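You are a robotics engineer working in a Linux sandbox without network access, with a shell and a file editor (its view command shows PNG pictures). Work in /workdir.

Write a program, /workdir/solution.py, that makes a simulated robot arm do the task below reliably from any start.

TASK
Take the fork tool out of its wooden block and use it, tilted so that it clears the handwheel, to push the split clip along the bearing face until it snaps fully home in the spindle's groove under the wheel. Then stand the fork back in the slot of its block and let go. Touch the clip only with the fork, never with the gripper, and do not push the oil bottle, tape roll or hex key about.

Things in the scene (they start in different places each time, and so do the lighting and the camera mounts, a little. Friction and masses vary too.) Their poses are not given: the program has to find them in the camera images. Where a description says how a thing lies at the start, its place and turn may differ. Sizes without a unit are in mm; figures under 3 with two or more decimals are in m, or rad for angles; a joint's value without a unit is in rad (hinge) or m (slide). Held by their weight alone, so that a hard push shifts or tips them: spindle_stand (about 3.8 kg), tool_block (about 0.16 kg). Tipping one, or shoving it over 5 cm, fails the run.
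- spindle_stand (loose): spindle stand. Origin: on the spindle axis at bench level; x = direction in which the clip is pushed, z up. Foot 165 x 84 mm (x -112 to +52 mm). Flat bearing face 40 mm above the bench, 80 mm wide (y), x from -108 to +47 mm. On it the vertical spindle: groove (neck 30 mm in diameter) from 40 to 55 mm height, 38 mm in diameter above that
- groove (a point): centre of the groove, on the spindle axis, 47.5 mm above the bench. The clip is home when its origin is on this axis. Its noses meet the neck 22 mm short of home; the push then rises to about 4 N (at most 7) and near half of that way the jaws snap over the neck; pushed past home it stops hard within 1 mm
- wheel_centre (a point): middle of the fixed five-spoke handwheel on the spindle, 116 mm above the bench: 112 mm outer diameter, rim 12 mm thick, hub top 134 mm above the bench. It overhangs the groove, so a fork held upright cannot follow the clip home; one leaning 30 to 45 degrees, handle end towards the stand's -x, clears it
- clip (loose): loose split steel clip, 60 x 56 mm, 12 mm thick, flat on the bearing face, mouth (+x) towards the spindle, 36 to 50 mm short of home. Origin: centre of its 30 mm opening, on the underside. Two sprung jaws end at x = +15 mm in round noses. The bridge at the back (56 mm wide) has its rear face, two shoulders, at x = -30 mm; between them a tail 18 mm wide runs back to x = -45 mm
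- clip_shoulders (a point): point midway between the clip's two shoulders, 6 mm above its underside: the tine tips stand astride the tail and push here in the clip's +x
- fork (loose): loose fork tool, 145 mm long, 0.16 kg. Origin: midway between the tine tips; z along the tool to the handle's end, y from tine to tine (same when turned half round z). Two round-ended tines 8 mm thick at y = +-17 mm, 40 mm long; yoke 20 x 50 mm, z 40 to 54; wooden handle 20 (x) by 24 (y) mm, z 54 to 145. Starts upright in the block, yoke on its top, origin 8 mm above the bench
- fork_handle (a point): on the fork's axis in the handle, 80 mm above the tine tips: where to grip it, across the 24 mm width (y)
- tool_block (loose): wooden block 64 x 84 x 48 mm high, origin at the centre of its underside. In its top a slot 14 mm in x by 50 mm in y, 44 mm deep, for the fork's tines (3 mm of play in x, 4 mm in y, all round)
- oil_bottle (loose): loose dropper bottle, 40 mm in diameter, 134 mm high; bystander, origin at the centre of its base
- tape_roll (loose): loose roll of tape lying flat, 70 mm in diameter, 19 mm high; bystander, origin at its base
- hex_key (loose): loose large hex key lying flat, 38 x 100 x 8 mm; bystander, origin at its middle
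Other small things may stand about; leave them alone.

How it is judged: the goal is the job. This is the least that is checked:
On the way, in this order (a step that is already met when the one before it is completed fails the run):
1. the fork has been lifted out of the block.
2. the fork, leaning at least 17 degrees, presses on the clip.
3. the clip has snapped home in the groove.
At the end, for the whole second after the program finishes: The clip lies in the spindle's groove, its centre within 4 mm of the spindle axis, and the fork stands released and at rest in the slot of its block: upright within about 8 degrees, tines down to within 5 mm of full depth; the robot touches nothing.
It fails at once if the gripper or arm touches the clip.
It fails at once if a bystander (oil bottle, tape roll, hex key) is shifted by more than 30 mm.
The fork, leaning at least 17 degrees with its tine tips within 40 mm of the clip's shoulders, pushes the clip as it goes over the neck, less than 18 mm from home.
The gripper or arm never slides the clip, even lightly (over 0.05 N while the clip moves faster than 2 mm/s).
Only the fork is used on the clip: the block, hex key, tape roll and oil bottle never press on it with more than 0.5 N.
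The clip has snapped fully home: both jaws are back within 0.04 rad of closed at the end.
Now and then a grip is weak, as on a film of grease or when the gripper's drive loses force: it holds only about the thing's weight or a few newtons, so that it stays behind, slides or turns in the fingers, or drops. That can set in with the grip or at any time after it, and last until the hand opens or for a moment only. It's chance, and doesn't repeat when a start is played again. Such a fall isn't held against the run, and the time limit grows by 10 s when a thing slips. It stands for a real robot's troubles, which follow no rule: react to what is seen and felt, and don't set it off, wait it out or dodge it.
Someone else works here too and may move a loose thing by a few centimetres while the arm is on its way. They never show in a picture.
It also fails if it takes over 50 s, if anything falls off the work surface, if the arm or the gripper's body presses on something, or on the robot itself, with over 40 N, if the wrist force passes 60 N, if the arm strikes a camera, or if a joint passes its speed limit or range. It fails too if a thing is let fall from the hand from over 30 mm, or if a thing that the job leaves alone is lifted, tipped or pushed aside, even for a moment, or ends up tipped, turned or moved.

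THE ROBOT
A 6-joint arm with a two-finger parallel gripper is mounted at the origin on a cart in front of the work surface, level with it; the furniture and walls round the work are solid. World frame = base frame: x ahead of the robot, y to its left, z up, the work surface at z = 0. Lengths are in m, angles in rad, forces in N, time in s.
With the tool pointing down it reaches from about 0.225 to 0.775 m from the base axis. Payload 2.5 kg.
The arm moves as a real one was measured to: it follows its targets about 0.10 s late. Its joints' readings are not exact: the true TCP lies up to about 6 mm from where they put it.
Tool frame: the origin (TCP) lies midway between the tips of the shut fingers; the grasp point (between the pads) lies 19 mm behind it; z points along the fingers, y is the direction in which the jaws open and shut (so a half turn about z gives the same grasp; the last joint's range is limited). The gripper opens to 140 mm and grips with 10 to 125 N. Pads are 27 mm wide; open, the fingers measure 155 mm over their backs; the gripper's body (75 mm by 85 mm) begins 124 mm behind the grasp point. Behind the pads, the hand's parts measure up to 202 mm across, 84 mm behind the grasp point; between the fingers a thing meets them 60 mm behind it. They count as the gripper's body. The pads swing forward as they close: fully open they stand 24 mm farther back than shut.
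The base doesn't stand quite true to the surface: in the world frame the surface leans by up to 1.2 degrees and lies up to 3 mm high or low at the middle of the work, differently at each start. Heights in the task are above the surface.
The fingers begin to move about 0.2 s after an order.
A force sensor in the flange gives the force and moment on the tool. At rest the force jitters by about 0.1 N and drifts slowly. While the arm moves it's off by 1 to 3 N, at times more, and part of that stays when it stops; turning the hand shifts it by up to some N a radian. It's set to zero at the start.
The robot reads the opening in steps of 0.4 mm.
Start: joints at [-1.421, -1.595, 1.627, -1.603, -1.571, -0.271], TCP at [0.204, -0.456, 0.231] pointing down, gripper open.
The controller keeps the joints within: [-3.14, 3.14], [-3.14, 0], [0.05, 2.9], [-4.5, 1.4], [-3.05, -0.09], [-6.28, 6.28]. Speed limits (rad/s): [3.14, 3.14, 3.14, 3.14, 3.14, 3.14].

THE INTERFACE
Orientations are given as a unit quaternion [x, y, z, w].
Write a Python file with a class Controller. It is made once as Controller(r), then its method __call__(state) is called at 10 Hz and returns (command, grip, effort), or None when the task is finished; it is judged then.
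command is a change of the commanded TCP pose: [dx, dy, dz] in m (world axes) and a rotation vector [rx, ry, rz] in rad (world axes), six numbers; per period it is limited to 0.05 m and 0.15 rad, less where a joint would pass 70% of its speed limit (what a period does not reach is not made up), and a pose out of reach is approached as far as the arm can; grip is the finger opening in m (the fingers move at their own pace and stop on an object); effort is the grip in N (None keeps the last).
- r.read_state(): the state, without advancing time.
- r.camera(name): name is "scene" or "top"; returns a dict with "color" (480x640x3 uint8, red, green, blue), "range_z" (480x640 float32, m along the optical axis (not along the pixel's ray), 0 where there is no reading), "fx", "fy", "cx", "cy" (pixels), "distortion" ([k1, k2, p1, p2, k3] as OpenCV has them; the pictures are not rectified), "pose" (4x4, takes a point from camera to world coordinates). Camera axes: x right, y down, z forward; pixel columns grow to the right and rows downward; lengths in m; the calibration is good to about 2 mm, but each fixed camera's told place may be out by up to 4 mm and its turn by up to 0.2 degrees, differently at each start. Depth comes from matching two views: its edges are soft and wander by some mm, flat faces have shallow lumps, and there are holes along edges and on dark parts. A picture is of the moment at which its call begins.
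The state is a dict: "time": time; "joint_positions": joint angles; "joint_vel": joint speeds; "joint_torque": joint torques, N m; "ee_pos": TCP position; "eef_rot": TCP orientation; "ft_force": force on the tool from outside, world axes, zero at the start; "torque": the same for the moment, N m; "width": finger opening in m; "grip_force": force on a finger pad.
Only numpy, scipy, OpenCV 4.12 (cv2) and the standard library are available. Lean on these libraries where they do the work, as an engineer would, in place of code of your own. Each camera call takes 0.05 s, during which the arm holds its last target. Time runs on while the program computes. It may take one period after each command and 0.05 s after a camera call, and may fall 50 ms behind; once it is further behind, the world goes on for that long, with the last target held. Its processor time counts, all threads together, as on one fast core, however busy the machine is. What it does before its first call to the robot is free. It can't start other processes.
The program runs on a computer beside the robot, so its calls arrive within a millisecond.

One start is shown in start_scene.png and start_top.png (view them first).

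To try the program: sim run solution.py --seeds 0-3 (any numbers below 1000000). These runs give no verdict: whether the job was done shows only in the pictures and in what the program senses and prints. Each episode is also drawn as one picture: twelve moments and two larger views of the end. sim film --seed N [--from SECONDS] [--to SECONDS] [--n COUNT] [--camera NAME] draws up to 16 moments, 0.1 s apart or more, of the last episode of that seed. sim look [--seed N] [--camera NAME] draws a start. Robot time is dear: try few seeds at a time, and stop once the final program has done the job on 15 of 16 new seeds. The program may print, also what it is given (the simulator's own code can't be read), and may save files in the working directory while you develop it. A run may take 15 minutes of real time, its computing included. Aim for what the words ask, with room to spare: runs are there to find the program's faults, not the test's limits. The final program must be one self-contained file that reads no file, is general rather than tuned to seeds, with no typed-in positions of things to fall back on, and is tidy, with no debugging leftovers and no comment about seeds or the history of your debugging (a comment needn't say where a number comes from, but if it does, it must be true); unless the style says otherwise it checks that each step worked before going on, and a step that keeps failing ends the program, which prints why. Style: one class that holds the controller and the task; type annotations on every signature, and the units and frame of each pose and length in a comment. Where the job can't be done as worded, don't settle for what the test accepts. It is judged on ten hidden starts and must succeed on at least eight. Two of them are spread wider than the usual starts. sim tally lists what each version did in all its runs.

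View /workdir/start_scene.png

View /workdir/start_top.png

```bash
cd /workdir; ls -la; sim --help; sim run --help; sim look --help; sim film --help; nproc; python3 -c "import cv2,scipy,sys;print(sys.version,scipy.__version__)"; python3 -c "import matplotlib"
```

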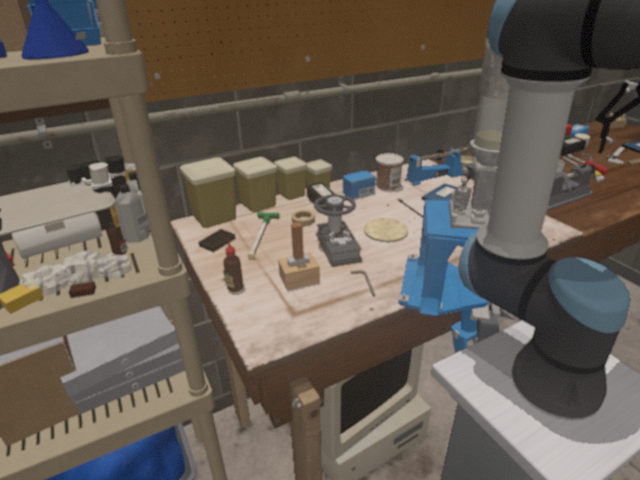

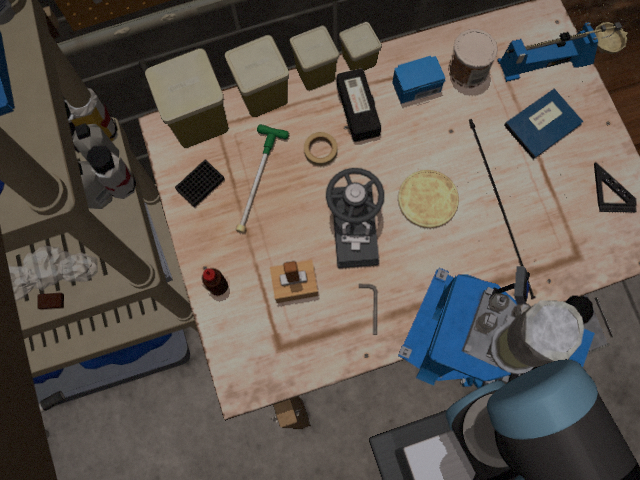

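```text
total 976
drwxr-xr-x  3 agent agent   4096 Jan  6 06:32 .
drwxr-xr-x 23 root  root    4096 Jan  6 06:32 ..
drwxr-xr-x  2 agent agent   4096 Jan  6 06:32 pics
-rw-r--r--  1 agent agent 467900 Jan  1  1970 start_scene.png
-rw-r--r--  1 agent agent 513133 Jan  1  1970 start_top.png
usage: sim [-h] {run,look,film,tally} ...

positional arguments:
  {run,look,film,tally}

options:
  -h, --help            show this help message and exit
usage: sim run [-h] [--seeds SEEDS] [--film] program

positional arguments:
  program

options:
  -h, --help     show this help message and exit
  --seeds SEEDS
  --film
usage: sim look [-h] [--seed SEED] [--camera CAMERA]

options:
  -h, --help       show this help message and exit
  --seed SEED
  --camera CAMERA
usage: sim film [-h] [--seed SEED] [--from START] [--to STOP] [--n N]
                [--camera CAMERA]

options:
  -h, --help       show this help message and exit
  --seed SEED
  --from START
  --to STOP
  --n N
  --camera CAMERA
4
3.13.15 (main, Aug  5 2026, 12:25:43) [GCC 15.3.0] 1.16.1
Traceback (most recent call last):
  File "<string>", line 1, in <module>
    import matplotlib
ModuleNotFoundError: No module named 'matplotlib'
```

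```bash
cd /workdir; mkdir -p data; cat > cap.py <<'E'
import numpy as np, pickle, hashlib, time
class Controller:
    def __init__(s,r): s.r=r
    def __call__(s,st):
        d={'st':st}
        for n in('top','scene'): d[n]=[s.r.camera(n) for i in range(3)]
        h=hashlib.md5(np.asarray(d['top'][0]['pose']).tobytes()).hexdigest()[:6]
        pickle.dump(d,open(f'data/{h}.pkl','wb'))
        print(h)
        return None
E
time sim run cap.py --seeds 0-11; ls data pics; sim tally
```

```text
seed 0: ran (1.6 s)
  peaks (forces smoothed over 0.04 s; joint_speed as a share of its limit): {'wrist_N': 0.03, 'joint_speed': 0.0}
  printed:
    5d4733
seed 1: ran (1.6 s)
  peaks (forces smoothed over 0.04 s; joint_speed as a share of its limit): {'wrist_N': 0.03, 'joint_speed': 0.0}
  printed:
    8e4e2a
seed 2: ran (1.6 s)
  peaks (forces smoothed over 0.04 s; joint_speed as a share of its limit): {'wrist_N': 0.03, 'joint_speed': 0.0}
  printed:
    c62483
seed 3: ran (1.6 s)
  peaks (forces smoothed over 0.04 s; joint_speed as a share of its limit): {'wrist_N': 0.03, 'joint_speed': 0.0}
  printed:
    94eb0b
seed 4: ran (1.6 s)
  peaks (forces smoothed over 0.04 s; joint_speed as a share of its limit): {'wrist_N': 0.03, 'joint_speed': 0.0}
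  printed:
    dc06b6
seed 5: ran (1.6 s)
  peaks (forces smoothed over 0.04 s; joint_speed as a share of its limit): {'wrist_N': 0.03, 'joint_speed': 0.0}
  printed:
    b4accf
seed 6: ran (1.6 s)
  peaks (forces smoothed over 0.04 s; joint_speed as a share of its limit): {'wrist_N': 0.03, 'joint_speed': 0.0}
  printed:
    4868b2
seed 7: ran (1.6 s)
  peaks (forces smoothed over 0.04 s; joint_speed as a share of its limit): {'wrist_N': 0.02, 'joint_speed': 0.0}
  printed:
    f75d6e
seed 8: ran (1.6 s)
  peaks (forces smoothed over 0.04 s; joint_speed as a share of its limit): {'wrist_N': 0.03, 'joint_speed': 0.0}
  printed:
    31b5b8
seed 9: ran (1.6 s)
  peaks (forces smoothed over 0.04 s; joint_speed as a share of its limit): {'wrist_N': 0.03, 'joint_speed': 0.0}
  printed:
    df5daa
seed 10: ran (1.6 s)
  peaks (forces smoothed over 0.04 s; joint_speed as a share of its limit): {'wrist_N': 0.02, 'joint_speed': 0.0}
  printed:
    8cff53
seed 11: ran (1.6 s)
  peaks (forces smoothed over 0.04 s; joint_speed as a share of its limit): {'wrist_N': 0.03, 'joint_speed': 0.0}
  printed:
    bb7ba8
12 run
data:
31b5b8.pkl
4868b2.pkl
5d4733.pkl
8cff53.pkl
8e4e2a.pkl
94eb0b.pkl
b4accf.pkl
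bb7ba8.pkl
c62483.pkl
dc06b6.pkl
df5daa.pkl
f75d6e.pkl

pics:
version 1, cap.py: 12 runs, on seeds 0-11; peak wrist force 0 N, highest fall 0 mm, largest shift of a thing to be left alone 0 mm
The program as it stands hasn't run.

real	0m34.469s
user	0m0.031s
sys	0m0.009s
```

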